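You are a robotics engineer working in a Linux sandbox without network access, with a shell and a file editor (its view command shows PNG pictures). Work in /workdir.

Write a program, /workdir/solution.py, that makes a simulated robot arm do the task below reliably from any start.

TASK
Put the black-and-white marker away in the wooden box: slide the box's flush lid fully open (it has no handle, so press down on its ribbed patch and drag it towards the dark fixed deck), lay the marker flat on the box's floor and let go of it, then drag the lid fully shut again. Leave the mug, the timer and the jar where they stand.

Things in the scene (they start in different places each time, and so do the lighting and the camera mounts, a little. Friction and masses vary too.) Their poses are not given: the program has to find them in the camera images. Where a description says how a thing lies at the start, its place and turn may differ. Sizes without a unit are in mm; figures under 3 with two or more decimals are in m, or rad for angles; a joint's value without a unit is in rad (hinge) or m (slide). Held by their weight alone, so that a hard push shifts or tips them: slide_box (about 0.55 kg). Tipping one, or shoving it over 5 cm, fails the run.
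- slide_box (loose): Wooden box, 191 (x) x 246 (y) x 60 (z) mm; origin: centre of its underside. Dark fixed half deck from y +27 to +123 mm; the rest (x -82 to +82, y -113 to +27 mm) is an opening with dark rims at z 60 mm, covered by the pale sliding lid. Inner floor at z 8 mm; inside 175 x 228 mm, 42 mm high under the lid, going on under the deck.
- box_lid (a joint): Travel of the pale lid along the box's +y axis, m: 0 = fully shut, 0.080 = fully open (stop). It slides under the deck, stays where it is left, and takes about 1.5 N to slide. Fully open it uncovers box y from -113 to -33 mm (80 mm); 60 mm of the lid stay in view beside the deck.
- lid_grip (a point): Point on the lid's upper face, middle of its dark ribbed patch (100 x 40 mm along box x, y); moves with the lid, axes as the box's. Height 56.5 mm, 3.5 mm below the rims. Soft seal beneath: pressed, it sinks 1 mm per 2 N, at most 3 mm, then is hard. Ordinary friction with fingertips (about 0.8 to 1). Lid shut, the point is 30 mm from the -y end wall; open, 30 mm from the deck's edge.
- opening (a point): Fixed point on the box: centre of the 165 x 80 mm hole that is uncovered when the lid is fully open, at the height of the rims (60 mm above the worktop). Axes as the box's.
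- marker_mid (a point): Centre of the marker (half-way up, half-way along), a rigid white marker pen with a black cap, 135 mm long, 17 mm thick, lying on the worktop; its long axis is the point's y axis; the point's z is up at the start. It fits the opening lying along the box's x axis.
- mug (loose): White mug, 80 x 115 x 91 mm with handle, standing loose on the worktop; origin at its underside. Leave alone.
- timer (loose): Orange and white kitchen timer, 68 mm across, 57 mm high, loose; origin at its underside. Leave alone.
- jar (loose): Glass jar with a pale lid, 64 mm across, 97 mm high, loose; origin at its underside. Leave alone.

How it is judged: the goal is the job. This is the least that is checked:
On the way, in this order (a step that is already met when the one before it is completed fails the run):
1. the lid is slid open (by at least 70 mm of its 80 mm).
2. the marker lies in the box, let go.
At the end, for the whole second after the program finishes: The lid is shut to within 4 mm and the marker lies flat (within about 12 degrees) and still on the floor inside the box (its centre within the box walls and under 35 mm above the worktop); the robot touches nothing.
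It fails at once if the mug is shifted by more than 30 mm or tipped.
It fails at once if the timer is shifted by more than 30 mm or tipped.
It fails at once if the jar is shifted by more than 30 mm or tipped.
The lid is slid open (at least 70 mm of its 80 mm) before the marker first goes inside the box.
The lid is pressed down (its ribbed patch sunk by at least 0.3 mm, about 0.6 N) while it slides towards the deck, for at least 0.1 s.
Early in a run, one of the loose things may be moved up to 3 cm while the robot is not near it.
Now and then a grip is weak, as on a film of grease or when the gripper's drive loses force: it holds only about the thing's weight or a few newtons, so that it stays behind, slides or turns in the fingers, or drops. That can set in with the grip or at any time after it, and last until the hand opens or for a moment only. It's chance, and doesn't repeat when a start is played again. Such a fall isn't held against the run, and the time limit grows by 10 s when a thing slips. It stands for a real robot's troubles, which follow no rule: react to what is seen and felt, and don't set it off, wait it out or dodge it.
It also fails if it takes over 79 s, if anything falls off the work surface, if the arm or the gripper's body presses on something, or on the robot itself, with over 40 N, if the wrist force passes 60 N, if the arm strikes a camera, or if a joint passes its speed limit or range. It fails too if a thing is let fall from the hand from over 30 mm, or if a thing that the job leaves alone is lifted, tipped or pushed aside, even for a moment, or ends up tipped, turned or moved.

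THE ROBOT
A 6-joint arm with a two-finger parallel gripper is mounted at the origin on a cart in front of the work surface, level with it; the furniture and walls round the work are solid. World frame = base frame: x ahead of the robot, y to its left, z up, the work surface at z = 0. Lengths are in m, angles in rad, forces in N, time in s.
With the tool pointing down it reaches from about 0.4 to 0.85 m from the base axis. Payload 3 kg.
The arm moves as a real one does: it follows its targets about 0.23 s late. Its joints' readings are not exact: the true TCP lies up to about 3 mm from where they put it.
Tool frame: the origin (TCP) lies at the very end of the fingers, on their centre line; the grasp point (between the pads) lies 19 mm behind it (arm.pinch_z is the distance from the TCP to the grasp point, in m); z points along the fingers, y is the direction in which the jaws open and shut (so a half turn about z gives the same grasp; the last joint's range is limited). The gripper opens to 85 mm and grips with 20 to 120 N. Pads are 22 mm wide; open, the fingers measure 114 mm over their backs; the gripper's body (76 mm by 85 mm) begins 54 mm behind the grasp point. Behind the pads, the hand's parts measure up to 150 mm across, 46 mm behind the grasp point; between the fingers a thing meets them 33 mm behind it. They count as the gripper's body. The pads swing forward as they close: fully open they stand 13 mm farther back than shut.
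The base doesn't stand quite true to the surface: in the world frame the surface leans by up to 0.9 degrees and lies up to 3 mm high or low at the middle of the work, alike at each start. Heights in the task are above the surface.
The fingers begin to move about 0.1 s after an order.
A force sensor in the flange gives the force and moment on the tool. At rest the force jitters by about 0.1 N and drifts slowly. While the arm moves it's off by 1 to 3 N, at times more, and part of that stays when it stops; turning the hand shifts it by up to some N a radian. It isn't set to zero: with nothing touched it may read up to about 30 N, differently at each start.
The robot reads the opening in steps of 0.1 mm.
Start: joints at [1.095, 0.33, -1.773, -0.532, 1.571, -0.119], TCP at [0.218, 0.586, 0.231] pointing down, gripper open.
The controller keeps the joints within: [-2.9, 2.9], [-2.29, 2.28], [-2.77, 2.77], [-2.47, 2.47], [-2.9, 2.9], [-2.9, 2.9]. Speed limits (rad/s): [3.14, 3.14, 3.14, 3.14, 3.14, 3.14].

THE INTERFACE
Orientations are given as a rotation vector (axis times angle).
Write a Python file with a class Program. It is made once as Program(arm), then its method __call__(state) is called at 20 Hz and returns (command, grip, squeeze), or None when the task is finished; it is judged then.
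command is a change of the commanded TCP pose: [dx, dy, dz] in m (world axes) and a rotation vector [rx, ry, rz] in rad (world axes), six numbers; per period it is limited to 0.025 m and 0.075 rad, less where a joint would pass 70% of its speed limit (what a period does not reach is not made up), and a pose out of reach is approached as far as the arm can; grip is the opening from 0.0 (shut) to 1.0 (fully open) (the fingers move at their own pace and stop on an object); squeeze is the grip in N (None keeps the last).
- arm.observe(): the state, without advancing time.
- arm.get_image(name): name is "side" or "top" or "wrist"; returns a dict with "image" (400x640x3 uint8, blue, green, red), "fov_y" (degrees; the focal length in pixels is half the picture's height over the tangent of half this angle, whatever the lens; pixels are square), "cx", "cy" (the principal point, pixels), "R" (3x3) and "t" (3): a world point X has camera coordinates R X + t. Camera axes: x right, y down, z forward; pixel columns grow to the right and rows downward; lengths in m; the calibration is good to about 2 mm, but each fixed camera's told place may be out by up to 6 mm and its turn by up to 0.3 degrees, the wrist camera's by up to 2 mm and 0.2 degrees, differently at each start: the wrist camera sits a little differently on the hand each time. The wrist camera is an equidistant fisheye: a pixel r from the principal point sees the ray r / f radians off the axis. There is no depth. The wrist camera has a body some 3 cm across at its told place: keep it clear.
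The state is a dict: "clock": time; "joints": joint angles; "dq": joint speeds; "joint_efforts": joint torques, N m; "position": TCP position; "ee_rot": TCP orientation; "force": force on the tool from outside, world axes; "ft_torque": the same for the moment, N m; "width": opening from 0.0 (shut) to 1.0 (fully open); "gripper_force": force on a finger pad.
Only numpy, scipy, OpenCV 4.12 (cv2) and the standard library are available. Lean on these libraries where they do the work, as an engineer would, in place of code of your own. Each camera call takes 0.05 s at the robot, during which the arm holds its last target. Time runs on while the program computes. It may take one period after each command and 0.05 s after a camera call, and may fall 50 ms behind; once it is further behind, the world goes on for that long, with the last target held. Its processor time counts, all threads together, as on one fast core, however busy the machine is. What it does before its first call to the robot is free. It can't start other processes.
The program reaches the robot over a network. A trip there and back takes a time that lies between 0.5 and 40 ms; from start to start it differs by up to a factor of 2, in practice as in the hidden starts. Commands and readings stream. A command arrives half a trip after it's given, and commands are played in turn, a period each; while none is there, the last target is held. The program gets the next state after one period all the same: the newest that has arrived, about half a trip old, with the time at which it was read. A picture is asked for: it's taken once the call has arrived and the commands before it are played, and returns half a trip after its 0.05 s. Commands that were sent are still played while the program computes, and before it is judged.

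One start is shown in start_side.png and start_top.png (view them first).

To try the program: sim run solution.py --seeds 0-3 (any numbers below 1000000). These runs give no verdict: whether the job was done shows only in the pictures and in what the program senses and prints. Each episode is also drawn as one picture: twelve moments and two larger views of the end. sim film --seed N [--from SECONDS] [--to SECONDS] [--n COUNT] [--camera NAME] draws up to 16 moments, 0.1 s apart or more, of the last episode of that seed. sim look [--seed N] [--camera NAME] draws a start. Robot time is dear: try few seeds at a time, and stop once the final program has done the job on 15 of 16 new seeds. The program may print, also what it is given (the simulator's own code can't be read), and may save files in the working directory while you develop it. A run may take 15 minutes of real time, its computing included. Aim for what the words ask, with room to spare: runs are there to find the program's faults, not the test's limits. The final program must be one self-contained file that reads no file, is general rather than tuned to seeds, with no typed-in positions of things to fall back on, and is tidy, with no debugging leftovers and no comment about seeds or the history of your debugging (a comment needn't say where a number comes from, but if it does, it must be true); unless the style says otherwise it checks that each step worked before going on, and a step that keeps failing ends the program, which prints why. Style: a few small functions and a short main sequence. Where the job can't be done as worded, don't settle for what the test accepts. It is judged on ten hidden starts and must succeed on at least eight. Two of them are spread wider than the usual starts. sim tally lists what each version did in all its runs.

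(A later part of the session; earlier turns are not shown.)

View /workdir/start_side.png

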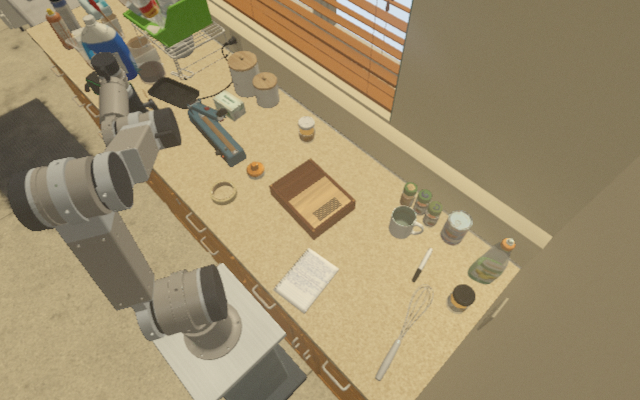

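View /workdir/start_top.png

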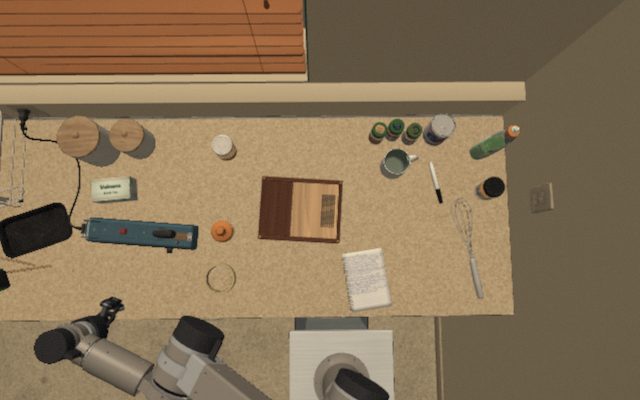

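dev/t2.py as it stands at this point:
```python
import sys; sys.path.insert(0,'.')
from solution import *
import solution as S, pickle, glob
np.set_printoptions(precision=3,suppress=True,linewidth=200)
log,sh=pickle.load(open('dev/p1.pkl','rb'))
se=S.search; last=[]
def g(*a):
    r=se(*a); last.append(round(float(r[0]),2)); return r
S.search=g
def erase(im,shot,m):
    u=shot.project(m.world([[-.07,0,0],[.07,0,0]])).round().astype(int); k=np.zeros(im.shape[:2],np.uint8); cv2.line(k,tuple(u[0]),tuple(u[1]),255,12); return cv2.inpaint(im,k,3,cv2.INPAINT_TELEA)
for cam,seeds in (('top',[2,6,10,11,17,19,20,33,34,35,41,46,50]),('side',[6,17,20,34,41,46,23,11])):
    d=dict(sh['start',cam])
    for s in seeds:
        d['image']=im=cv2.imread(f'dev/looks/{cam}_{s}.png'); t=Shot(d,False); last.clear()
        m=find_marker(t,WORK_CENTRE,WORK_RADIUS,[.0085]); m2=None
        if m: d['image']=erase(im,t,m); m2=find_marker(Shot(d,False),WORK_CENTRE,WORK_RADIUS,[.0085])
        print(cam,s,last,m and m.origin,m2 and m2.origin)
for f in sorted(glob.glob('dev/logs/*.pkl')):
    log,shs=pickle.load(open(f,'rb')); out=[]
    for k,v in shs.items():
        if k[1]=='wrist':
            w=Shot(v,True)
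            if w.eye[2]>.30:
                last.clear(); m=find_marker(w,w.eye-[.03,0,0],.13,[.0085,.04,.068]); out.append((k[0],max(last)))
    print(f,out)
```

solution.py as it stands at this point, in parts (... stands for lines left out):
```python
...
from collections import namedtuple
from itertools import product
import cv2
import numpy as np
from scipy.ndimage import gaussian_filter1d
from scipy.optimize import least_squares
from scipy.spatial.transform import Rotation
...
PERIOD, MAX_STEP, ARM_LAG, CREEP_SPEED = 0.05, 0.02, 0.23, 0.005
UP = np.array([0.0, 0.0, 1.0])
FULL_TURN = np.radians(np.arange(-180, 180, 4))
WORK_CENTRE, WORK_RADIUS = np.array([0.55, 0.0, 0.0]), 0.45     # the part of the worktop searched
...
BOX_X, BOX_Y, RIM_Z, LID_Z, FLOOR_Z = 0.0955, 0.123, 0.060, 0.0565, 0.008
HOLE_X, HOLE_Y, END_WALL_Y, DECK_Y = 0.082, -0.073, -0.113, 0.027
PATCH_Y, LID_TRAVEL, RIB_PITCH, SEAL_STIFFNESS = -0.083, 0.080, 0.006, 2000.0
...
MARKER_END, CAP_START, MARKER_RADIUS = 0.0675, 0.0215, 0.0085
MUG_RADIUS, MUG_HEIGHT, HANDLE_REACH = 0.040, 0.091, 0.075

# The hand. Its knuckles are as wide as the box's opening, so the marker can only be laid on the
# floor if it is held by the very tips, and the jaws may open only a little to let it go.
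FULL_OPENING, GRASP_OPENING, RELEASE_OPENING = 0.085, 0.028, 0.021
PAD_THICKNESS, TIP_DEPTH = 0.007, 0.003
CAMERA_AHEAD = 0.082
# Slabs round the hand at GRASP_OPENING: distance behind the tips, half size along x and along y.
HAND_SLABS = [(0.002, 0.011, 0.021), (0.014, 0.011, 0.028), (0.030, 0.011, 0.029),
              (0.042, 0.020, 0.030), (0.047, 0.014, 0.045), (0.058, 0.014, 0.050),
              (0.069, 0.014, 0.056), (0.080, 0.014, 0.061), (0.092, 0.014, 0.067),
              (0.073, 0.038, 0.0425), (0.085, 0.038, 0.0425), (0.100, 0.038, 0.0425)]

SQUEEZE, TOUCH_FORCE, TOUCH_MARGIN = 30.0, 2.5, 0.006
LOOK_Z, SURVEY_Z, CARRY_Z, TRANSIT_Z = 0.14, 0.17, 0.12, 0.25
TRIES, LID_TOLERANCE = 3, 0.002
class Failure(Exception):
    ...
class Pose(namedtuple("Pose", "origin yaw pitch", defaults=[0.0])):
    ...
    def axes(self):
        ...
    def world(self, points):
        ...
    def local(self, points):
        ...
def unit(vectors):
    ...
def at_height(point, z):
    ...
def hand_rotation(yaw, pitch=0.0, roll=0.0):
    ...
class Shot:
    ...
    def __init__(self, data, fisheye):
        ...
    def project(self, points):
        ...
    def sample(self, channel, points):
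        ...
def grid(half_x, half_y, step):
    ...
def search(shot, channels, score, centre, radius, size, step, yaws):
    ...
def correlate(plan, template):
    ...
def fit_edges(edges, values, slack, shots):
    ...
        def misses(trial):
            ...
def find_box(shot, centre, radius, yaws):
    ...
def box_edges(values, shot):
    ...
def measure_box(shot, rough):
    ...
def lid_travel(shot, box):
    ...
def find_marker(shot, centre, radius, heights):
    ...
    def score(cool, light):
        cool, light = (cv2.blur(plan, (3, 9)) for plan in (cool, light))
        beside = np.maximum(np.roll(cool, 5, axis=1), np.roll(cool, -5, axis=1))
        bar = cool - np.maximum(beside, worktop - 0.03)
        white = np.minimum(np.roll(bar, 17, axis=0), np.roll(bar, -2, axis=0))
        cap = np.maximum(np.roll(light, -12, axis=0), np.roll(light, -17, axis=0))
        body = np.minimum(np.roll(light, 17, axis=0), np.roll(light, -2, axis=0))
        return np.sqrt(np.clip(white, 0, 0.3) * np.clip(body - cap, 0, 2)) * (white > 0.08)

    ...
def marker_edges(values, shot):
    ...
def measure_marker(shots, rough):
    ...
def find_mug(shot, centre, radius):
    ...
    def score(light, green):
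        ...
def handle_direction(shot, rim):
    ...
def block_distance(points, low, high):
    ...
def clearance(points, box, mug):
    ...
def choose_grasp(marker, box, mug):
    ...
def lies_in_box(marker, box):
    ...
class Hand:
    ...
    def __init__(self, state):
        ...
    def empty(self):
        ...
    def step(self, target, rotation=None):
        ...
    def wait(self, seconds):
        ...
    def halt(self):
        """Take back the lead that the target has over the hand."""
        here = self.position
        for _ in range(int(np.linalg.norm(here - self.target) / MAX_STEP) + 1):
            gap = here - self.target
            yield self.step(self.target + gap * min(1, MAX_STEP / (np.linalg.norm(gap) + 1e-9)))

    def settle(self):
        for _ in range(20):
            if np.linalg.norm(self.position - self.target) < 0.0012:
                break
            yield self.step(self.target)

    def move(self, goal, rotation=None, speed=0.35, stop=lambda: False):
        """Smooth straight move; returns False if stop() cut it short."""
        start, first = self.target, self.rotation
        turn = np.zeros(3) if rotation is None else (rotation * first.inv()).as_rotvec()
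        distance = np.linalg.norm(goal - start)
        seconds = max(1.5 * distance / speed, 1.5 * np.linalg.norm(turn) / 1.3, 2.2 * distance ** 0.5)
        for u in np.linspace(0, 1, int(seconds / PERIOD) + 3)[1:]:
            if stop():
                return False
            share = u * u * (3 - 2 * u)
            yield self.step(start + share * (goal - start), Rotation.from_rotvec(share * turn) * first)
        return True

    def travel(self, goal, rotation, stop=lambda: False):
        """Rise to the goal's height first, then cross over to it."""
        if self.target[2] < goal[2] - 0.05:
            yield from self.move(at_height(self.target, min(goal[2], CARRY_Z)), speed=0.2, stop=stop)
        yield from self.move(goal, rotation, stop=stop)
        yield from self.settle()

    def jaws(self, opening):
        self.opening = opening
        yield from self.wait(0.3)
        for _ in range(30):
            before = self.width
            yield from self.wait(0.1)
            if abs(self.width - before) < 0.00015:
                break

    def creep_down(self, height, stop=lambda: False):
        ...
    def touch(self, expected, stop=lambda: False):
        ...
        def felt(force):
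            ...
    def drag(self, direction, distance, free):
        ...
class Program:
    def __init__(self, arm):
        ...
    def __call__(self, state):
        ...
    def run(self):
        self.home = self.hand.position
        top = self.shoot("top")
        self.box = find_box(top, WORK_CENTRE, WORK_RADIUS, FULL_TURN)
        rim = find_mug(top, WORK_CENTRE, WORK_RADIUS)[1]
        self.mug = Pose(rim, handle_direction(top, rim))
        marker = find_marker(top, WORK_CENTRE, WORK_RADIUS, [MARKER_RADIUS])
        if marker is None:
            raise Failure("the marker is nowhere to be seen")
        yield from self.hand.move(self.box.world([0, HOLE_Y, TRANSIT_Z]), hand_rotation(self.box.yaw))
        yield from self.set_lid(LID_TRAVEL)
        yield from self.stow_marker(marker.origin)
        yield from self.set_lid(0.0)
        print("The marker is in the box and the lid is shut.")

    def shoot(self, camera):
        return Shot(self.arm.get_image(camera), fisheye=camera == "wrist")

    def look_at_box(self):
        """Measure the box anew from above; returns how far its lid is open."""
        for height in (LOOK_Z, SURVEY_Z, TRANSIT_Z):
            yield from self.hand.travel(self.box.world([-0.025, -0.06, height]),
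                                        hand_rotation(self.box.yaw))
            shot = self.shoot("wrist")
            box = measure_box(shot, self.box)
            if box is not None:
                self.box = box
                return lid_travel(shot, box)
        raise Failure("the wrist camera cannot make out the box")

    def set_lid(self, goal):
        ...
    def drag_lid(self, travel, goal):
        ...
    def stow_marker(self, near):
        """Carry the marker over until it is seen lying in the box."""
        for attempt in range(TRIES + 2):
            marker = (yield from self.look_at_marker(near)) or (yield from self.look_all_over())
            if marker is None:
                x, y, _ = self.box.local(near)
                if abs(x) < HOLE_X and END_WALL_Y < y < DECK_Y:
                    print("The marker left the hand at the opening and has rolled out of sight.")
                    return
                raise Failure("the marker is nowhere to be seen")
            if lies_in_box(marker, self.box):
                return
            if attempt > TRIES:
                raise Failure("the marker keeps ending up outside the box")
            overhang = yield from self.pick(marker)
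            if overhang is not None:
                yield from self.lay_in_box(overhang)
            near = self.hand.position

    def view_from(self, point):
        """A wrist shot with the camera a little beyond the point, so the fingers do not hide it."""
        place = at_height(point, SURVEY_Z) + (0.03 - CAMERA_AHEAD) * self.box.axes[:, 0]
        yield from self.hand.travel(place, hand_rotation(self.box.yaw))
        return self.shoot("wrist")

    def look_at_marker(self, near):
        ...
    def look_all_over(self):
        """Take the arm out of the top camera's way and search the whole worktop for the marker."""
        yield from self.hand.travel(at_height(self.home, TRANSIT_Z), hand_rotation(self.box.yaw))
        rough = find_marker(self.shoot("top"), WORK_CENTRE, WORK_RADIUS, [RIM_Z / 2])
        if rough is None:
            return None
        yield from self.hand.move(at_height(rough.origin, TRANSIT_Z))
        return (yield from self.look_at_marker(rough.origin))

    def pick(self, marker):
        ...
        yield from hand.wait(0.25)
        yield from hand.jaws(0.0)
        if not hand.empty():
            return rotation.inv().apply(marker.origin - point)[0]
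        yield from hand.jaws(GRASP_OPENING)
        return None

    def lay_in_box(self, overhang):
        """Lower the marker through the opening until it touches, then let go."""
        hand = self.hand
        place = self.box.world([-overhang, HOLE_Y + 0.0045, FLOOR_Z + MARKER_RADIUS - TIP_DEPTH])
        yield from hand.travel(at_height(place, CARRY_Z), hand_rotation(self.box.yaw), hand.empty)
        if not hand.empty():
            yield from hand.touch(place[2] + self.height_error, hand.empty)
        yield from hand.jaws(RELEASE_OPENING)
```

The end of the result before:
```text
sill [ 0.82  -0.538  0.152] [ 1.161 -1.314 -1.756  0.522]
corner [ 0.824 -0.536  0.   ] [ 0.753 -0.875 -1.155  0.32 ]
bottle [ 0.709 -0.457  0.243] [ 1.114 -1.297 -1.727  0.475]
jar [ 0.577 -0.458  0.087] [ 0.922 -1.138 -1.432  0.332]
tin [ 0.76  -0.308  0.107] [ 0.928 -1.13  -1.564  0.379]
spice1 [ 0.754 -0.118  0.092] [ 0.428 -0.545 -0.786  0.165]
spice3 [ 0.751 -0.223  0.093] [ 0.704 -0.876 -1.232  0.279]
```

```bash
cd /workdir; python3 - <<'E'
s=open('solution.py').read()
a=s.index("    def settle("); b=s.index("    def move(")
s=s[:a]+'''    def settle(self):
        """Wait for the arm to arrive; if it never does, go on from where it really is."""
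        for _ in range(20):
            if np.linalg.norm(self.position - self.target) < 0.0012:
                break
            yield self.step(self.target)
        rotation = Rotation.from_rotvec(self.state["ee_rot"])
        arrived = (np.linalg.norm(self.position - self.target) < 0.006
                   and (rotation * self.rotation.inv()).magnitude() < 0.05)
        if not arrived:
            self.target, self.rotation = self.position, rotation
        return arrived

'''+s[b:]
a=s.index("    def travel("); b=s.index("    def jaws(")
s=s[:a]+'''    def travel(self, goal, rotation, stop=lambda: False):
        """Rise clear of the things on the worktop, then cross over to the goal."""
        if self.target[2] < CARRY_Z - 0.02:
            yield from self.move(at_height(self.target, CARRY_Z), speed=0.2, stop=stop)
        for _ in range(2):
            yield from self.move(goal, rotation, stop=stop)
            if (yield from self.settle()):
                return
        raise Failure(f"the arm does not reach {goal.round(3)}")

'''+s[b:]
s=s.replace('''        marker = find_marker(top, WORK_CENTRE, WORK_RADIUS, [MARKER_RADIUS])
        if marker is None:''','''        marker = self.spot_marker()
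        if marker is None:''')
s=s.replace('''        rough = find_marker(self.shoot("top"), WORK_CENTRE, WORK_RADIUS, [RIM_Z / 2])
''','''        rough = self.spot_marker()
''')
s=s.replace('''    def look_at_box(self):''','''    def spot_marker(self):
        """Rough pose of the marker from a fixed camera, or None."""
        return (find_marker(self.shoot("top"), WORK_CENTRE, WORK_RADIUS, [MARKER_RADIUS])
                or find_marker(self.shoot("side"), WORK_CENTRE, WORK_RADIUS, [MARKER_RADIUS]))

    def look_at_box(self):''')
s=s.replace('''        yield from self.hand.travel(place, hand_rotation(self.box.yaw))
        return self.shoot''','''        place[:2] *= max(1, MIN_REACH / np.linalg.norm(place[:2]))
        yield from self.hand.travel(place, hand_rotation(self.box.yaw))
        return self.shoot''')
s=s.replace("CAMERA_AHEAD = 0.082","CAMERA_AHEAD, MIN_REACH = 0.082, 0.38")
a=s.index("    def lay_in_box(")
s=s[:a]+'''    def lay_in_box(self, overhang):
        """Lower the marker through the opening until it touches the floor, then let go."""
        hand = self.hand
        # A little towards the lid, which is lower than the rim and so leaves the knuckles more room.
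        spot = [-overhang, HOLE_Y + 0.0045, FLOOR_Z + MARKER_RADIUS - TIP_DEPTH]
        for _ in range(2):
            place = self.box.world(spot)
            yield from hand.travel(at_height(place, CARRY_Z), hand_rotation(self.box.yaw), hand.empty)
            if hand.empty():
                return
            self.box = measure_box(self.shoot("wrist"), self.box) or self.box
            if np.linalg.norm((self.box.world(spot) - place)[:2]) < 0.0015:
                break
        yield from hand.touch(place[2] + self.height_error, hand.empty)
        yield from hand.jaws(RELEASE_OPENING)
'''
s=s.replace('''print("The marker left the hand at the opening and has rolled out of sight.")''','''print("The marker left the hand at the opening and is out of sight: "
                          "taking it to lie under the lid.")''')
open('solution.py','w').write(s)
E
cat > dev/off.py <<'E'
_lb=Program.lay_in_box; _N=[0]
def _l(s,o):
    _N[0]+=1
    if _N[0]>1: yield from _lb(s,o); return
    h=s.hand; p=s.box.world(OFF)
    yield from h.travel(at_height(p,CARRY_Z),hand_rotation(s.box.yaw+TURN)); yield from h.move(p); yield from h.settle(); yield from h.jaws(.024); print('MISPLACED')
Program.lay_in_box=_l
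COND=lambda p:False
E
d(){ (cat solution.py dev/wrap.py dev/drop.py dev/off.py; echo "$2") > dev/run.py; sim run dev/run.py --seeds $1 | grep -v "lid_travel\|drag" | cut -c1-150; }; d 5 "OFF=[.035,-.07,.07];TURN=0"; d 8 "OFF=[.0,.01,.069];TURN=0.5"
```

```text
seed 5: ran (55.76 s, 0.61 s of it while the program computed)
  peaks (forces smoothed over 0.04 s; joint_speed as a share of its limit): {'wrist_N': 13.07, 'joint_speed': 0.66}
  printed:
    4.2 measure_box P([474.8 151.8  -3.7] -7.3 0.0)
    8.1 touch exp 52.8 got 53.4 F [-2.2 -0.4  3.5] peak [1.5 1.7 3.2]
    13.8 measure_box P([474.9 151.9  -3.9] -7.3 0.0)
    17.0 measure_marker P([ 406.6 -213.3    8.6] 24.9 0.0)
    17.0 choose_grasp ([ 0.4066 -0.2133  0.0086], [ 25.   0. 180.], 0.0000)
    22.8 touch exp 1.9 got 0.1 F [-4.6  2.8  8.7] peak [4.4 2.9 9. ]
    25.0 jaws w 14.1 z 6.2 F [ 0.6 -0.5  2.1] peak [0.9 0.7 5. ]
    29.4 jaws w 24.0 z 66.7 F [ 0.3 -0.2  0.2] peak [0.6 0.4 0.4]
    MISPLACED
    32.4 measure_marker P([491.6  75.3  41.2] -3.2 25.1)
    32.4 choose_grasp ([0.5051 0.0745 0.0475], [ -3. -25. 180.], 0.0000)
    39.8 touch exp 41.1 got None F [-0.8 -0.3  0.3] peak [0.9 1.2 0.9]
    42.6 jaws w 14.4 z 43.8 F [-0.8  0.   0.9] peak [0.8 0.2 1. ]
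       low share 0.64
    44.9 measure_box P([475.  151.9  -3.9] -7.4 0.0)
    49.7 touch exp 11.5 got 11.5 F [-4.5 -0.7 10.4] peak [ 4.7  1.2 11.2]
    50.1 jaws w 21.0 z 13.0 F [  4.5   0.6 -10. ] peak [ 5.   7.3 10. ]
    54.3 measure_marker P([469.2  78.3  14.8] -8.1 0.0)
    The marker is in the box and the lid is shut.
    /workdir/dev/logs/1.489.pkl
seed 5 drawn, picture: /workdir/pics/film_26_5.png
1 run
seed 8: ran (62.23 s, 0.57 s of it while the program computed)
  peaks (forces smoothed over 0.04 s; joint_speed as a share of its limit): {'wrist_N': 20.78, 'joint_speed': 0.54}
  printed:
    4.8 measure_box P([572.5  49.3  -1.6] -3.6 0.0)
    8.8 touch exp 54.9 got 55.1 F [-1.5  0.2  2.8] peak [1.6 1.5 3.3]
    14.5 measure_box P([572.2  49.4  -1.4] -3.6 0.0)
    17.8 measure_marker P([ 435.7 -285.8   11. ] -86.1 0.0)
    17.8 choose_grasp ([ 0.4357 -0.2858  0.011 ], [ 94.   0. 180.], 0.0000)
    25.0 touch exp 3.8 got 0.9 F [-5.2  6.9 14. ] peak [ 5.2  7.2 14.2]
    27.3 jaws w 14.0 z 6.8 F [ 0.5 -0.6  2. ] peak [1.  0.7 2.4]
    32.0 jaws w 24.0 z 68.3 F [ 0.3 -0.5 -0.3] peak [0.4 0.6 0.5]
    MISPLACED
       low share 0.54
       low share 0.39
    35.2 measure_marker None
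    44.3 measure_marker P([571.5  58.5  66.7] -154.0 0.0)
    44.3 choose_grasp ([0.5715 0.0585 0.0667], [ 26.   0. 180.], 0.0000)
    49.2 touch exp 59.6 got 58.2 F [-3.2 -0.4  5.5] peak [2.9 1.3 6.3]
    51.5 jaws w 13.8 z 64.7 F [-0.2 -0.   0.4] peak [0.4 0.4 1.4]
       low share 0.66
    53.3 measure_box P([572.4  49.4  -1.5] -3.6 0.0)
    57.2 touch exp 13.5 got 14.3 F [-1.8  0.1  8. ] peak [2.6 1.2 8.8]
    57.6 jaws w 21.0 z 14.2 F [ 2.4 -0.2 -8.3] peak [2.4 0.5 8.6]
    60.8 measure_marker P([568.3 -18.7  16.2] 176.8 0.0)
    The marker is in the box and the lid is shut.
    /workdir/dev/logs/0.308.pkl
seed 8 drawn, picture: /workdir/pics/film_27_8.png
1 run
```

```bash
cd /workdir; cat > dev/t3.py <<'E'
import sys; sys.path.insert(0,'.')
from solution import *
import solution as S, pickle, glob
np.set_printoptions(precision=4,suppress=True,linewidth=200)
log,sh=pickle.load(open('dev/logs/0.308.pkl','rb'))
ks=[k for k in sh if k[1]=='wrist']; print(ks)
ks=[k for k in ks if 33<float(k[0])<36]
ws=[Shot(sh[k],True) for k in ks]; ims=[sh[k]['image'].copy() for k in ks]
se=S.search
def g(*a):
    r=se(*a); print('  ',r); return r
S.search=g
for z in (.007,.037,.067):
    m=find_marker(ws[0],np.array([.573,.059,0]),.13,[z])
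    if m:
        v=[*m.origin,m.yaw,0]
        for n in (1,2):
            v,s=fit_edges(marker_edges,v,[0.02, 0.02, 0.02, 0.2, 0.2],ws[:n]); print(v,s)
cv2.imwrite('m.png',np.hstack(ims))
E
python3 dev/t3.py
```

View /workdir/m.png

```text
[('4.8', 'wrist'), ('12.2', 'wrist'), ('14.5', 'wrist'), ('16.5', 'wrist'), ('17.8', 'wrist'), ('33.9', 'wrist'), ('35.2', 'wrist'), ('43.2', 'wrist'), ('44.3', 'wrist'), ('53.3', 'wrist'), ('59.6', 'wrist'), ('60.8', 'wrist')]
   (np.float32(0.62505233), Pose(origin=array([0.6211, 0.0837, 0.007 ]), yaw=np.float64(0.4188790204786391), pitch=0.0))
[ 0.618   0.0834  0.0181  0.4716 -0.0001] 0.5384615384615384
[ 0.6202  0.0843  0.0009  0.4599 -0.0176] 0.3942307692307692
   (np.float32(0.52583927), Pose(origin=array([0.561, 0.056, 0.037]), yaw=np.float64(-2.652900463031381), pitch=0.0))
[ 0.5717  0.0583  0.0672 -2.6907 -0.0065] 0.7692307692307693
[ 0.5717  0.0584  0.0668 -2.6898 -0.0315] 0.7307692307692307
   (np.float32(0.49069536), Pose(origin=array([0.5663, 0.0588, 0.067 ]), yaw=np.float64(-2.652900463031381), pitch=0.0))
[ 0.5717  0.0584  0.0675 -2.6919  0.0257] 0.7884615384615384
[ 0.5717  0.0584  0.0669 -2.6905 -0.0341] 0.7403846153846154
```

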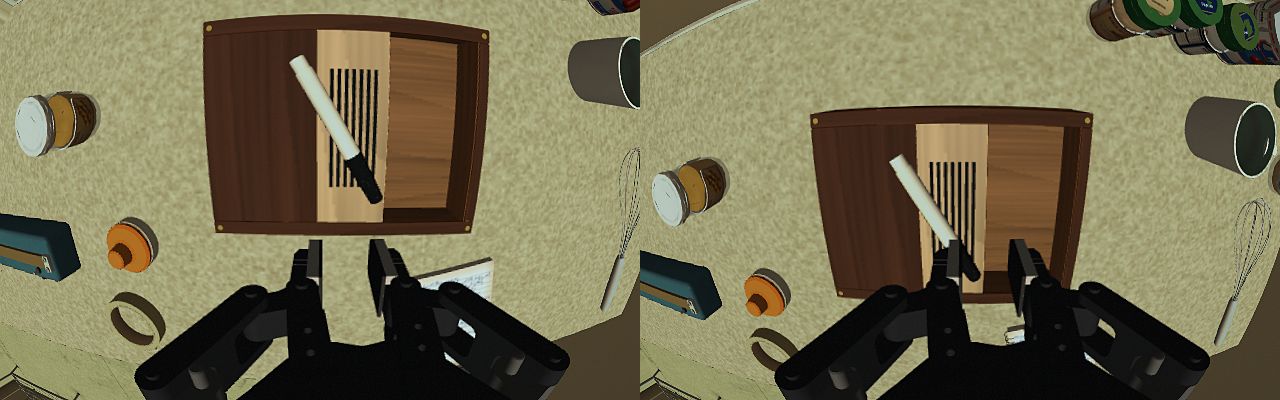

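```bash
cd /workdir; python3 - <<'E'
s=open('solution.py').read()
s=s.replace('''        return np.sqrt(np.clip(white, 0, 0.3) * np.clip(body - cap, 0, 2)) * (white > 0.08)
''','''        possible = (white > 0.08) & (np.roll(cool, -15, axis=0) > worktop - 0.12)     # black, not brown
        return np.sqrt(np.clip(white, 0, 0.3) * np.clip(body - cap, 0, 2)) * possible
''')
open('solution.py','w').write(s)
E
python3 dev/t3.py; python3 dev/t2.py; cat solution.py
```

```text
[('4.8', 'wrist'), ('12.2', 'wrist'), ('14.5', 'wrist'), ('16.5', 'wrist'), ('17.8', 'wrist'), ('33.9', 'wrist'), ('35.2', 'wrist'), ('43.2', 'wrist'), ('44.3', 'wrist'), ('53.3', 'wrist'), ('59.6', 'wrist'), ('60.8', 'wrist')]
   (np.float32(0.5575491), Pose(origin=array([0.5608, 0.0569, 0.007 ]), yaw=np.float64(-2.722713633111154), pitch=0.0))
[ 0.5621  0.055   0.0415 -2.6651  0.5388] 0.8653846153846154
[ 0.5623  0.055   0.0397 -2.6697  0.49  ] 0.6923076923076923
   (np.float32(0.52583927), Pose(origin=array([0.561, 0.056, 0.037]), yaw=np.float64(-2.652900463031381), pitch=0.0))
[ 0.5717  0.0583  0.0672 -2.6907 -0.0065] 0.7692307692307693
[ 0.5717  0.0584  0.0668 -2.6898 -0.0315] 0.7307692307692307
   (np.float32(0.49069536), Pose(origin=array([0.5663, 0.0588, 0.067 ]), yaw=np.float64(-2.652900463031381), pitch=0.0))
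[ 0.5717  0.0584  0.0675 -2.6919  0.0257] 0.7884615384615384
[ 0.5717  0.0584  0.0669 -2.6905 -0.0341] 0.7403846153846154
top 2 [0.44, 0.19] [ 0.507 -0.225  0.009] None
top 6 [0.43, 0.19] [ 0.434 -0.279  0.009] None
top 10 [0.43, 0.16] [ 0.509 -0.271  0.009] None
top 11 [0.51, 0.18] [ 0.38  -0.187  0.009] None
top 17 [0.31, 0.1] [ 0.577 -0.338  0.009] None
top 19 [0.38, 0.17] [ 0.474 -0.155  0.009] None
top 20 [0.37, 0.16] [ 0.444 -0.222  0.009] None
top 33 [0.51, 0.2] [ 0.334 -0.267  0.009] [ 0.786 -0.238  0.009]
top 34 [0.3, 0.15] [ 0.396 -0.229  0.009] None
top 35 [0.34, 0.14] [ 0.513 -0.221  0.009] None
top 41 [0.39, 0.12] [ 0.497 -0.239  0.009] None
top 46 [0.28, 0.15] [ 0.4   -0.267  0.009] None
top 50 [0.51, 0.15] [ 0.513 -0.236  0.009] None
side 6 [0.45, 0.13] [ 0.432 -0.308  0.009] None
side 17 [0.38, 0.15] [ 0.562 -0.348  0.009] None
side 20 [0.52, 0.18] [ 0.42  -0.255  0.009] None
side 34 [0.07] None None
side 41 [0.27, 0.12] [ 0.529 -0.257  0.009] None
side 46 [0.21, 0.06] [ 0.37  -0.263  0.009] None
side 23 [0.53, 0.16] [ 0.579 -0.333  0.009] None
side 11 [0.3, 0.0] [ 0.398 -0.212  0.009] None
dev/logs/0.308.pkl [('16.5', 0.67), ('17.8', 0.67), ('33.9', 0.59), ('35.2', 0.55), ('43.2', 0.58), ('44.3', 0.62), ('59.6', 0.71), ('60.8', 0.71)]
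dev/logs/0.328.pkl [('16.1', 0.67), ('17.3', 0.66), ('32.8', 0.0), ('34.1', 0.07)]
dev/logs/0.808.pkl []
dev/logs/1.430.pkl [('16.5', 0.7), ('17.8', 0.71), ('35.5', 0.77), ('36.7', 0.77)]
dev/logs/1.489.pkl [('15.7', 0.7), ('17.0', 0.71), ('31.2', 0.51), ('32.4', 0.52), ('52.6', 0.71), ('54.3', 0.76)]
dev/logs/1.543.pkl []
dev/logs/1.668.pkl []
dev/logs/1.984.pkl []
dev/logs/2.157.pkl [('15.3', 0.77), ('16.4', 0.77), ('33.1', 0.77), ('34.3', 0.77)]
dev/logs/3.292.pkl []
dev/logs/3.593.pkl [('16.0', 0.77), ('17.4', 0.77), ('33.7', 0.77), ('34.8', 0.77)]
dev/logs/4.310.pkl [('16.3', 0.76), ('17.5', 0.77), ('32.2', 0.54), ('33.7', 0.46), ('50.1', 0.5), ('51.2', 0.49)]
dev/logs/4.700.pkl [('15.8', 0.54), ('17.0', 0.51), ('34.0', 0.69), ('35.2', 0.72)]
dev/logs/5.093.pkl []
dev/logs/5.872.pkl [('15.8', 0.53), ('17.2', 0.27), ('36.8', 0.77), ('38.0', 0.76)]
dev/logs/5.896.pkl [('24.2', 0.63), ('25.2', 0.63), ('42.2', 0.69), ('43.3', 0.71)]
dev/logs/7.983.pkl [('16.0', 0.77), ('17.0', 0.77), ('36.2', 0.77), ('37.4', 0.77)]
dev/logs/8.287.pkl [('16.3', 0.68), ('17.4', 0.68), ('35.2', 0.77), ('36.6', 0.76)]
dev/logs/8.633.pkl [('15.8', 0.71), ('16.9', 0.73), ('33.9', 0.76), ('35.0', 0.76)]
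dev/logs/9.465.pkl [('16.6', 0.57), ('17.7', 0.54), ('34.2', 0.67), ('35.4', 0.65)]
dev/logs/9.677.pkl [('15.3', 0.61), ('16.4', 0.63), ('31.3', 0.71), ('32.6', 0.74)]
"""Put the marker away in the sliding-lid box: open the lid, lay the marker in, shut the lid.

The top camera gives rough places, the wrist camera exact ones, and heights are found by touch.
Every step is a generator that yields one command per control period.
"""
from collections import namedtuple
from itertools import product

import cv2
import numpy as np
from scipy.ndimage import gaussian_filter1d
from scipy.optimize import least_squares
from scipy.spatial.transform import Rotation

cv2.setNumThreads(1)

PERIOD, MAX_STEP, ARM_LAG, CREEP_SPEED = 0.05, 0.02, 0.23, 0.005
UP = np.array([0.0, 0.0, 1.0])
FULL_TURN = np.radians(np.arange(-180, 180, 4))
WORK_CENTRE, WORK_RADIUS = np.array([0.55, 0.0, 0.0]), 0.45     # the part of the worktop searched

# The box, in its own frame.
BOX_X, BOX_Y, RIM_Z, LID_Z, FLOOR_Z = 0.0955, 0.123, 0.060, 0.0565, 0.008
HOLE_X, HOLE_Y, END_WALL_Y, DECK_Y = 0.082, -0.073, -0.113, 0.027
PATCH_Y, LID_TRAVEL, RIB_PITCH, SEAL_STIFFNESS = -0.083, 0.080, 0.006, 2000.0
# The marker, along its axis from the middle towards the cap, and the mug.
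MARKER_END, CAP_START, MARKER_RADIUS = 0.0675, 0.0215, 0.0085
MUG_RADIUS, MUG_HEIGHT, HANDLE_REACH = 0.040, 0.091, 0.075

# The hand. Its knuckles are as wide as the box's opening, so the marker can only be laid on the
# floor if it is held by the very tips, and the jaws may open only a little to let it go.
FULL_OPENING, GRASP_OPENING, RELEASE_OPENING = 0.085, 0.028, 0.021
PAD_THICKNESS, TIP_DEPTH = 0.007, 0.003
CAMERA_AHEAD, MIN_REACH = 0.082, 0.38
# Slabs round the hand at GRASP_OPENING: distance behind the tips, half size along x and along y.
HAND_SLABS = [(0.002, 0.011, 0.021), (0.014, 0.011, 0.028), (0.030, 0.011, 0.029),
              (0.042, 0.020, 0.030), (0.047, 0.014, 0.045), (0.058, 0.014, 0.050),
              (0.069, 0.014, 0.056), (0.080, 0.014, 0.061), (0.092, 0.014, 0.067),
              (0.073, 0.038, 0.0425), (0.085, 0.038, 0.0425), (0.100, 0.038, 0.0425)]

SQUEEZE, TOUCH_FORCE, TOUCH_MARGIN = 30.0, 2.5, 0.006
LOOK_Z, SURVEY_Z, CARRY_Z, TRANSIT_Z = 0.14, 0.17, 0.12, 0.25
TRIES, LID_TOLERANCE = 3, 0.002


class Failure(Exception):
    """A step could not be done."""


class Pose(namedtuple("Pose", "origin yaw pitch", defaults=[0.0])):
    """A frame whose x axis is turned by yaw about the vertical and raised by pitch."""

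    @property
    def axes(self):
        return Rotation.from_euler("ZY", [self.yaw, -self.pitch]).as_matrix()

    def world(self, points):
        return np.asarray(points) @ self.axes.T + self.origin

    def local(self, points):
        return (np.asarray(points) - self.origin) @ self.axes


def unit(vectors):
    return vectors / np.linalg.norm(vectors, axis=-1, keepdims=True)


def at_height(point, z):
    return np.array([point[0], point[1], z])


def hand_rotation(yaw, pitch=0.0, roll=0.0):
    """Fingers down, tool x along the given direction, leaning sideways by roll."""
    return Rotation.from_euler("ZYX", [yaw, -pitch, np.pi + roll])


# ---------------------------------------------------------------- vision

class Shot:
    """One calibrated picture, with the channels that the detectors use."""

    def __init__(self, data, fisheye):
        self.R, self.t, self.fisheye = np.array(data["R"]), np.array(data["t"]), fisheye
        self.eye = -self.R.T @ self.t
        self.centre = np.array([data["cx"], data["cy"]])
        image = data["image"].astype(np.float32)
        self.focal = image.shape[0] / 2 / np.tan(np.radians(data["fov_y"]) / 2)
        logs = np.log(image + 8)
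        self.blue = np.ascontiguousarray(image[..., 0])
        self.light = logs.mean(axis=2)
        self.cool = logs[..., 0] - logs[..., 1:].mean(axis=2)     # high on white, low on wood
        self.green = logs[..., 1] - logs[..., 2]

    def project(self, points):
        ray = points @ self.R.T + self.t
        off_axis = np.hypot(ray[..., 0], ray[..., 1]) + 1e-9
        scale = np.arctan2(off_axis, ray[..., 2]) / off_axis if self.fisheye else 1 / ray[..., 2]
        return self.centre + self.focal * scale[..., None] * ray[..., :2]

    def sample(self, channel, points):
        pixels = self.project(points).astype(np.float32)
        return cv2.remap(channel, pixels, None, cv2.INTER_LINEAR, borderMode=cv2.BORDER_REPLICATE)


def grid(half_x, half_y, step):
    """Points of the plane z = 0; rows run along x, columns along y."""
    x, y = (np.arange(-round(h / step), round(h / step) + 1) * step for h in (half_x, half_y))
    return np.stack(np.meshgrid(x, y, [0.0], indexing="ij"), axis=-1)[:, :, 0]


def search(shot, channels, score, centre, radius, size, step, yaws):
    """Best (score, pose) of a thing of half size `size` lying level within radius of centre.

    score maps plan views of the channels, turned so that the thing's x runs down the rows, to a
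    score for each cell.
    """
    cells = grid(radius + size, radius + size, step)
    plans = [shot.sample(channel, cells + centre) for channel in channels]
    outside = np.linalg.norm(cells, axis=-1) > radius
    middle = (len(cells) // 2,) * 2
    best = (-np.inf, None)
    for yaw in yaws:
        turn = cv2.getRotationMatrix2D(middle, -np.degrees(yaw), 1)
        scores = score(*(cv2.warpAffine(plan, turn, plan.shape) for plan in plans))
        scores[outside] = -np.inf
        cell = np.unravel_index(scores.argmax(), scores.shape)
        if scores[cell] > best[0]:
            best = (scores[cell], Pose(Pose(centre, yaw).world(cells[cell]), yaw))
    return best


def correlate(plan, template):
    rows, columns = (n // 2 for n in template.shape)
    scores = cv2.matchTemplate(plan, template.astype(np.float32), cv2.TM_CCOEFF_NORMED)
    return np.pad(scores, ((rows, rows), (columns, columns)))


def fit_edges(edges, values, slack, shots):
    """Adjust values until the model's edges lie on those in the shots.

    edges(values, shot) gives points on the edges and normals from their dark to their bright side;
    slack is how far each value may plausibly be out. Also returns the share of edge points found.
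    """
    start = values = np.array(values, float)
    for reach in (0.012, 0.007, 0.004, 0.002):
        steps = np.arange(-reach, reach, 0.0002)
        found = []
        for shot in shots:
            points, normals = edges(values, shot)
            profiles = shot.sample(shot.blue, points[:, None] + steps[:, None] * normals[:, None])
            slopes = gaussian_filter1d(profiles, 3, axis=1, order=1)
            hits = shot.project(points + steps[slopes.argmax(axis=1), None] * normals)
            across = unit(shot.project(points + 0.001 * normals) - shot.project(points))
            found.append((shot, hits, across, slopes.max(axis=1) > 0.015 * np.median(shot.blue)))

        def misses(trial):
            return np.concatenate(
                [((shot.project(edges(trial, shot)[0]) - hits) * across).sum(axis=1)[clear]
                 for shot, hits, across, clear in found] + [(trial - start) / slack])

        result = least_squares(misses, values, loss="cauchy", f_scale=250 * reach,
                               x_scale=slack, max_nfev=10)
        values = result.x
    return values, np.sum(abs(result.fun[:-len(values)]) < 1.5) / (len(points) * len(shots))


def find_box(shot, centre, radius, yaws):
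    """Rough pose of the box from the dark frame and deck, which look alike open or shut."""
    step = 0.005
    x, y, _ = np.moveaxis(grid(BOX_X + 0.015, BOX_Y + 0.015, step), -1, 0)
    template = np.where((abs(x) < BOX_X) & (abs(y) < BOX_Y), 0.0, 1.0)
    template[(abs(x) < HOLE_X) & (END_WALL_Y < y) & (y < DECK_Y)] = 0.75
    _, pose = search(shot, [cv2.blur(shot.light, (3, 3))], lambda p: correlate(p, template),
                     at_height(centre, RIM_Z), radius, 0.18, step, yaws)
    return Pose(at_height(pose.origin, 0.0), pose.yaw)


def box_edges(values, shot):
    lines = [((-0.09, side * BOX_Y, RIM_Z), (0.09, side * BOX_Y, RIM_Z), (0, side, 0))
             for side in (-1, 1)]
    lines.append(((-0.075, DECK_Y, LID_Z), (0.075, DECK_Y, LID_Z), (0, -1, 0)))
    for side in (-1, 1):
        lines.append(((side * BOX_X, -0.115, RIM_Z), (side * BOX_X, 0.115, RIM_Z), (side, 0, 0)))
    points = np.concatenate([np.linspace(a, b, 24) for a, b, _ in lines])
    normals = np.repeat([normal for _, _, normal in lines], 24, axis=0)
    box = Pose(values[:3], values[3])
    return box.world(points), normals @ box.axes.T


def measure_box(shot, rough):
    """Exact pose of the box in a wrist shot taken from above it, or None."""
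    box = find_box(shot, rough.origin, 0.05, rough.yaw + np.radians(np.arange(-20, 21, 2)))
    values, share = fit_edges(box_edges, [*box.origin, box.yaw], [0.01, 0.01, 0.005, 0.05], [shot])
    return Pose(values[:3], values[3]) if share > 0.55 else None


def lid_travel(shot, box):
    """How far the lid is open, from where its seven dark ribs are."""
    step = 0.00025
    ribs = grid(0, 0.026, step)[0, :, 1]
    template = (abs(ribs) > 3.25 * RIB_PITCH) | (np.cos(2 * np.pi * ribs / RIB_PITCH) < 0)
    strip = grid(0.016, 0.075, step)[::8] + [0.03, PATCH_Y + LID_TRAVEL / 2, LID_Z]
    profile = shot.sample(shot.blue, box.world(strip)).mean(axis=0, keepdims=True)
    return strip[0, correlate(profile, template[None]).argmax(), 1] - PATCH_Y


def find_marker(shot, centre, radius, heights):
    """Rough pose of the marker (x towards its cap): a narrow white bar with a black end."""
    step = 0.003
    worktop = np.median(shot.sample(shot.cool, grid(0.2, 0.3, 0.005) + at_height(centre, 0.0)))

    def score(cool, light):
        cool, light = (cv2.blur(plan, (3, 9)) for plan in (cool, light))
        beside = np.maximum(np.roll(cool, 5, axis=1), np.roll(cool, -5, axis=1))
        bar = cool - np.maximum(beside, worktop - 0.03)
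        white = np.minimum(np.roll(bar, 17, axis=0), np.roll(bar, -2, axis=0))
        cap = np.maximum(np.roll(light, -12, axis=0), np.roll(light, -17, axis=0))
        body = np.minimum(np.roll(light, 17, axis=0), np.roll(light, -2, axis=0))
        possible = (white > 0.08) & (np.roll(cool, -15, axis=0) > worktop - 0.12)     # black, not brown
        return np.sqrt(np.clip(white, 0, 0.3) * np.clip(body - cap, 0, 2)) * possible

    best, pose = max((search(shot, [shot.cool, shot.light], score, at_height(centre, z), radius,
                             0.08, step, FULL_TURN) for z in heights), key=lambda hit: hit[0])
    return pose if best > 0.2 else None


def marker_edges(values, shot):
    marker = Pose(values[:3], *values[3:])
    axis = marker.axes[:, 0]
    side = unit(np.cross(axis, shot.eye - marker.origin))
    facing = np.cross(side, axis)
    along = np.r_[np.linspace(-0.052, 0.016, 12), np.linspace(0.026, 0.060, 10)][:, None]
    radius = np.interp(along, [CAP_START, MARKER_END], [0.008, 0.006])
    bright = np.where(along > CAP_START, side, -side)
    points = [along * axis + radius * side, along * axis - radius * side]
    normals = [bright, -bright]
    for place, normal in ((-MARKER_END, axis), (CAP_START, -axis)):
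        points.append(place * axis + 0.0065 * facing + np.linspace(-0.003, 0.003, 4)[:, None] * side)
        normals.append(np.tile(normal, (4, 1)))
    return np.concatenate(points) + marker.origin, np.concatenate(normals)


def measure_marker(shots, rough):
    """Exact pose of the marker in wrist shots taken from different places, or None."""
    values, slack = [*rough.origin, rough.yaw, 0.0], [0.02, 0.02, 0.02, 0.2, 0.2]
    for count in range(1, len(shots) + 1):
        values, share = fit_edges(marker_edges, values, slack, shots[:count])
< truncated lines 300-356 >
... - 0.1 * abs(shift) - 0.012 * abs(roll)
        options.append((merit, room, point, rotation, abs(roll)))
    _, room, *grasp = max(options, key=lambda option: option[0])
    return grasp if room > 0 else None


def lies_in_box(marker, box):
    x, y, z = box.local(marker.origin)
    return abs(x) < BOX_X and abs(y) < BOX_Y and z < 0.034 and abs(marker.pitch) < 0.2


# ---------------------------------------------------------------- motion

class Hand:
    """Keeps the commanded pose and turns wishes into commands."""

    def __init__(self, state):
        self.state = state
        self.target = np.array(state["position"])
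        self.rotation = Rotation.from_rotvec(state["ee_rot"])
        self.opening = GRASP_OPENING

    position = property(lambda self: np.array(self.state["position"]))
    force = property(lambda self: np.array(self.state["force"]))
    width = property(lambda self: self.state["width"] * FULL_OPENING)

    def empty(self):
        return self.width < MARKER_RADIUS

    def step(self, target, rotation=None):
        rotation = self.rotation if rotation is None else rotation
        command = np.r_[target - self.target, (rotation * self.rotation.inv()).as_rotvec()]
        self.target, self.rotation = target, rotation
        return command, self.opening / FULL_OPENING, SQUEEZE

    def wait(self, seconds):
        """Hold still; returns the mean force over the last four periods."""
        forces = []
        for _ in range(round(seconds / PERIOD)):
            yield self.step(self.target)
            forces.append(self.force)
        return np.mean(forces[-4:], axis=0)

    def halt(self):
        """Take back the lead that the target has over the hand."""
        here = self.position
        for _ in range(int(np.linalg.norm(here - self.target) / MAX_STEP) + 1):
            gap = here - self.target
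            yield self.step(self.target + gap * min(1, MAX_STEP / (np.linalg.norm(gap) + 1e-9)))

    def settle(self):
        """Wait for the arm to arrive; if it never does, go on from where it really is."""
        for _ in range(20):
            if np.linalg.norm(self.position - self.target) < 0.0012:
                break
            yield self.step(self.target)
        rotation = Rotation.from_rotvec(self.state["ee_rot"])
        arrived = (np.linalg.norm(self.position - self.target) < 0.006
                   and (rotation * self.rotation.inv()).magnitude() < 0.05)
        if not arrived:
            self.target, self.rotation = self.position, rotation
        return arrived

    def move(self, goal, rotation=None, speed=0.35, stop=lambda: False):
        """Smooth straight move; returns False if stop() cut it short."""
        start, first = self.target, self.rotation
        turn = np.zeros(3) if rotation is None else (rotation * first.inv()).as_rotvec()
        distance = np.linalg.norm(goal - start)
        seconds = max(1.5 * distance / speed, 1.5 * np.linalg.norm(turn) / 1.3, 2.2 * distance ** 0.5)
        for u in np.linspace(0, 1, int(seconds / PERIOD) + 3)[1:]:
            if stop():
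                return False
            share = u * u * (3 - 2 * u)
            yield self.step(start + share * (goal - start), Rotation.from_rotvec(share * turn) * first)
        return True

    def travel(self, goal, rotation, stop=lambda: False):
        """Rise clear of the things on the worktop, then cross over to the goal."""
        if self.target[2] < CARRY_Z - 0.02:
            yield from self.move(at_height(self.target, CARRY_Z), speed=0.2, stop=stop)
        for _ in range(2):
            yield from self.move(goal, rotation, stop=stop)
            if (yield from self.settle()):
                return
        raise Failure(f"the arm does not reach {goal.round(3)}")

    def jaws(self, opening):
        self.opening = opening
        yield from self.wait(0.3)
        for _ in range(30):
            before = self.width
            yield from self.wait(0.1)
            if abs(self.width - before) < 0.00015:
                break

    def creep_down(self, height, stop=lambda: False):
        """Sink slowly to a height, which the arm meets more exactly this way than by a move."""
        while self.position[2] > height + CREEP_SPEED * ARM_LAG and self.target[2] > height - 0.005:
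            if stop():
                return False
            yield self.step(self.target - CREEP_SPEED * PERIOD * UP)
        return True

    def touch(self, expected, stop=lambda: False):
        """Go down until something is felt (or stop() says so), slowly near the expected height.

        Returns the height reached (None if nothing was there) and the force in free air.
        """
        def felt(force):
            return lambda: self.force[2] - free[2] > force or stop()

        free = yield from self.wait(0.2)
        clear = yield from self.move(at_height(self.target, expected + TOUCH_MARGIN), speed=0.12,
                                     stop=felt(3 * TOUCH_FORCE))
        if clear:
            yield from self.settle()
            free = yield from self.wait(0.2)
            if (yield from self.creep_down(expected - TOUCH_MARGIN, felt(TOUCH_FORCE))):
                return None, free
        height = self.position[2]
        yield from self.halt()
        return height, free

    def drag(self, direction, distance, free):
        """Slide the shut fingertips along, pressing down, until there or against a stop.

        Friction in the joints acts like a few mm of backlash in height, so the press is only kept
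        within a wide band, and the drag never pauses for it: a tighter loop would hunt.
        """
        goal = self.position + distance * direction
        speed = 0.008
        for _ in range(round(10 / PERIOD)):
            left, press = (goal - self.position) @ direction, 2 * self.state["gripper_force"]
            if left < 0 or (left < 0.005 and (free - self.force) @ direction > 6.0):
                break
            speed = min(speed + 0.0015, np.interp(press, [1, 3], [0.018, 0.035]), 0.005 + 1.5 * left)
            rise = np.interp(press, [0, 4.8, 8, 18, 35], [-0.007, 0, 0, 0.005, 0.015])
            yield self.step(self.target + PERIOD * (speed * direction + rise * UP))
        yield self.step(at_height(self.position, self.target[2]))
        yield from self.wait(0.2)


# ---------------------------------------------------------------- the job

class Program:
    def __init__(self, arm):
        self.arm = arm
        self.hand = self.home = self.box = self.mug = None
        self.height_error = 0.0     # felt minus seen height of the lid
        self.steps = self.run()

    def __call__(self, state):
        self.hand = self.hand or Hand(state)
        self.hand.state = state
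        try:
            return next(self.steps, None)
        except Failure as reason:
            print("Giving up:", reason)
            return None

    def run(self):
        self.home = self.hand.position
        top = self.shoot("top")
        self.box = find_box(top, WORK_CENTRE, WORK_RADIUS, FULL_TURN)
        rim = find_mug(top, WORK_CENTRE, WORK_RADIUS)[1]
        self.mug = Pose(rim, handle_direction(top, rim))
        marker = self.spot_marker()
        if marker is None:
            raise Failure("the marker is nowhere to be seen")
        yield from self.hand.move(self.box.world([0, HOLE_Y, TRANSIT_Z]), hand_rotation(self.box.yaw))
        yield from self.set_lid(LID_TRAVEL)
        yield from self.stow_marker(marker.origin)
        yield from self.set_lid(0.0)
        print("The marker is in the box and the lid is shut.")

    def shoot(self, camera):
        return Shot(self.arm.get_image(camera), fisheye=camera == "wrist")

    def spot_marker(self):
        """Rough pose of the marker from a fixed camera, or None."""
        return (find_marker(self.shoot("top"), WORK_CENTRE, WORK_RADIUS, [MARKER_RADIUS])
                or find_marker(self.shoot("side"), WORK_CENTRE, WORK_RADIUS, [MARKER_RADIUS]))

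    def look_at_box(self):
        """Measure the box anew from above; returns how far its lid is open."""
        for height in (LOOK_Z, SURVEY_Z, TRANSIT_Z):
            yield from self.hand.travel(self.box.world([-0.025, -0.06, height]),
                                        hand_rotation(self.box.yaw))
            shot = self.shoot("wrist")
            box = measure_box(shot, self.box)
            if box is not None:
                self.box = box
                return lid_travel(shot, box)
        raise Failure("the wrist camera cannot make out the box")

    def set_lid(self, goal):
        """Drag the lid until it is seen at one of its stops."""
        self.hand.opening = 0.0
        for attempt in range(TRIES + 1):
            travel = yield from self.look_at_box()
            if abs(goal - travel) < LID_TOLERANCE:
                return
            if attempt == TRIES:
                raise Failure(f"the lid stays {1000 * abs(goal - travel):.0f} mm short of its stop")
            yield from self.drag_lid(travel, goal)

    def drag_lid(self, travel, goal):
        """Press on the ribbed patch, drag it along and lift off again."""
        hand = self.hand
        patch = self.box.world([0, PATCH_Y + travel, LID_Z])
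        sense = np.sign(goal - travel)
        direction = sense * self.box.axes[:, 1]
        yield from hand.move(patch + 0.025 * UP, hand_rotation(self.box.yaw))
        height, free = yield from hand.touch(patch[2] + self.height_error)
        if height is not None:
            self.height_error = height + TOUCH_FORCE / SEAL_STIFFNESS - patch[2]
            yield from hand.drag(direction, abs(goal - travel) + 0.0015, free)
            short = sense * (goal - lid_travel(self.shoot("wrist"), self.box))
            if 0.0012 < short < 0.015:       # the tips slipped, but are still on the patch
                yield from hand.drag(direction, short + 0.0015, free)
        yield from hand.move(hand.target + 0.012 * UP, speed=0.03)

    def stow_marker(self, near):
        """Carry the marker over until it is seen lying in the box."""
        for attempt in range(TRIES + 2):
            marker = (yield from self.look_at_marker(near)) or (yield from self.look_all_over())
            if marker is None:
                x, y, _ = self.box.local(near)
                if abs(x) < HOLE_X and END_WALL_Y < y < DECK_Y:
                    print("The marker left the hand at the opening and is out of sight: "
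                          "taking it to lie under the lid.")
                    return
                raise Failure("the marker is nowhere to be seen")
            if lies_in_box(marker, self.box):
                return
            if attempt > TRIES:
                raise Failure("the marker keeps ending up outside the box")
            overhang = yield from self.pick(marker)
            if overhang is not None:
                yield from self.lay_in_box(overhang)
            near = self.hand.position

    def view_from(self, point):
        """A wrist shot with the camera a little beyond the point, so the fingers do not hide it."""
        place = at_height(point, SURVEY_Z) + (0.03 - CAMERA_AHEAD) * self.box.axes[:, 0]
        place[:2] *= max(1, MIN_REACH / np.linalg.norm(place[:2]))
        yield from self.hand.travel(place, hand_rotation(self.box.yaw))
        return self.shoot("wrist")

    def look_at_marker(self, near):
        """Measure the marker, and the mug if it is in view, from two places."""
        heights = self.box.origin[2] + MARKER_RADIUS + np.array([0.0, RIM_Z / 2, RIM_Z])
        shots = [(yield from self.view_from(near))]
        rough = find_marker(shots[0], near, 0.13, heights)
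        if rough is None:
            return None
        side = rough.axes[:, 1] * np.copysign(1, rough.local(self.mug.origin)[1])
        shots.append((yield from self.view_from(rough.origin + 0.07 * side)))
        score, rim = max((find_mug(shot, self.mug.origin, 0.05) for shot in shots), key=lambda h: h[0])
        if score > 0.9:
            self.mug = Pose(rim, self.mug.yaw)
        return measure_marker(shots, rough)

    def look_all_over(self):
        """Take the arm out of the top camera's way and search the whole worktop for the marker."""
        yield from self.hand.travel(at_height(self.home, TRANSIT_Z), hand_rotation(self.box.yaw))
        rough = self.spot_marker()
        if rough is None:
            return None
        yield from self.hand.move(at_height(rough.origin, TRANSIT_Z))
        return (yield from self.look_at_marker(rough.origin))

    def pick(self, marker):
        """Take the marker by the fingertips; returns where its middle is along tool x, or None."""
        hand = self.hand
        grasp = choose_grasp(marker, self.box, self.mug)
        if grasp is None:
            raise Failure("there is no room for the hand round the marker")
        point, rotation, lean = grasp
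        hand.opening = GRASP_OPENING
        tips = point + rotation.apply([0, 0, TIP_DEPTH]) + self.height_error * UP
        # How far the lower fingertip is above the marker's support when the grasp is right.
        gap = MARKER_RADIUS - TIP_DEPTH * np.cos(lean) - (GRASP_OPENING / 2 + PAD_THICKNESS) * np.sin(lean)
        yield from hand.travel(at_height(tips, CARRY_Z), rotation)
        height, _ = yield from hand.touch(tips[2] - gap)
        if height is not None and marker.pitch == 0:
            tips[2] = height + gap + 0.0005
        else:       # nothing flat under it to go by, so take it a little deeper
            tips[2] = max(tips[2] - TIP_DEPTH, hand.position[2] + 0.001)
        yield from hand.move(tips + 0.007 * UP)       # far enough to overcome the joints' friction
        yield from hand.wait(0.2)
        yield from hand.move(tips + 0.003 * UP)
        yield from hand.wait(0.2)
        yield from hand.creep_down(tips[2])
        yield from hand.wait(0.25)
        yield from hand.jaws(0.0)
        if not hand.empty():
            return rotation.inv().apply(marker.origin - point)[0]
        yield from hand.jaws(GRASP_OPENING)
        return None

    def lay_in_box(self, overhang):
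        """Lower the marker through the opening until it touches the floor, then let go."""
        hand = self.hand
        # A little towards the lid, which is lower than the rim and so leaves the knuckles more room.
        spot = [-overhang, HOLE_Y + 0.0045, FLOOR_Z + MARKER_RADIUS - TIP_DEPTH]
        for _ in range(2):
            place = self.box.world(spot)
            yield from hand.travel(at_height(place, CARRY_Z), hand_rotation(self.box.yaw), hand.empty)
            if hand.empty():
                return
            self.box = measure_box(self.shoot("wrist"), self.box) or self.box
            if np.linalg.norm((self.box.world(spot) - place)[:2]) < 0.0015:
                break
        yield from hand.touch(place[2] + self.height_error, hand.empty)
        yield from hand.jaws(RELEASE_OPENING)
```

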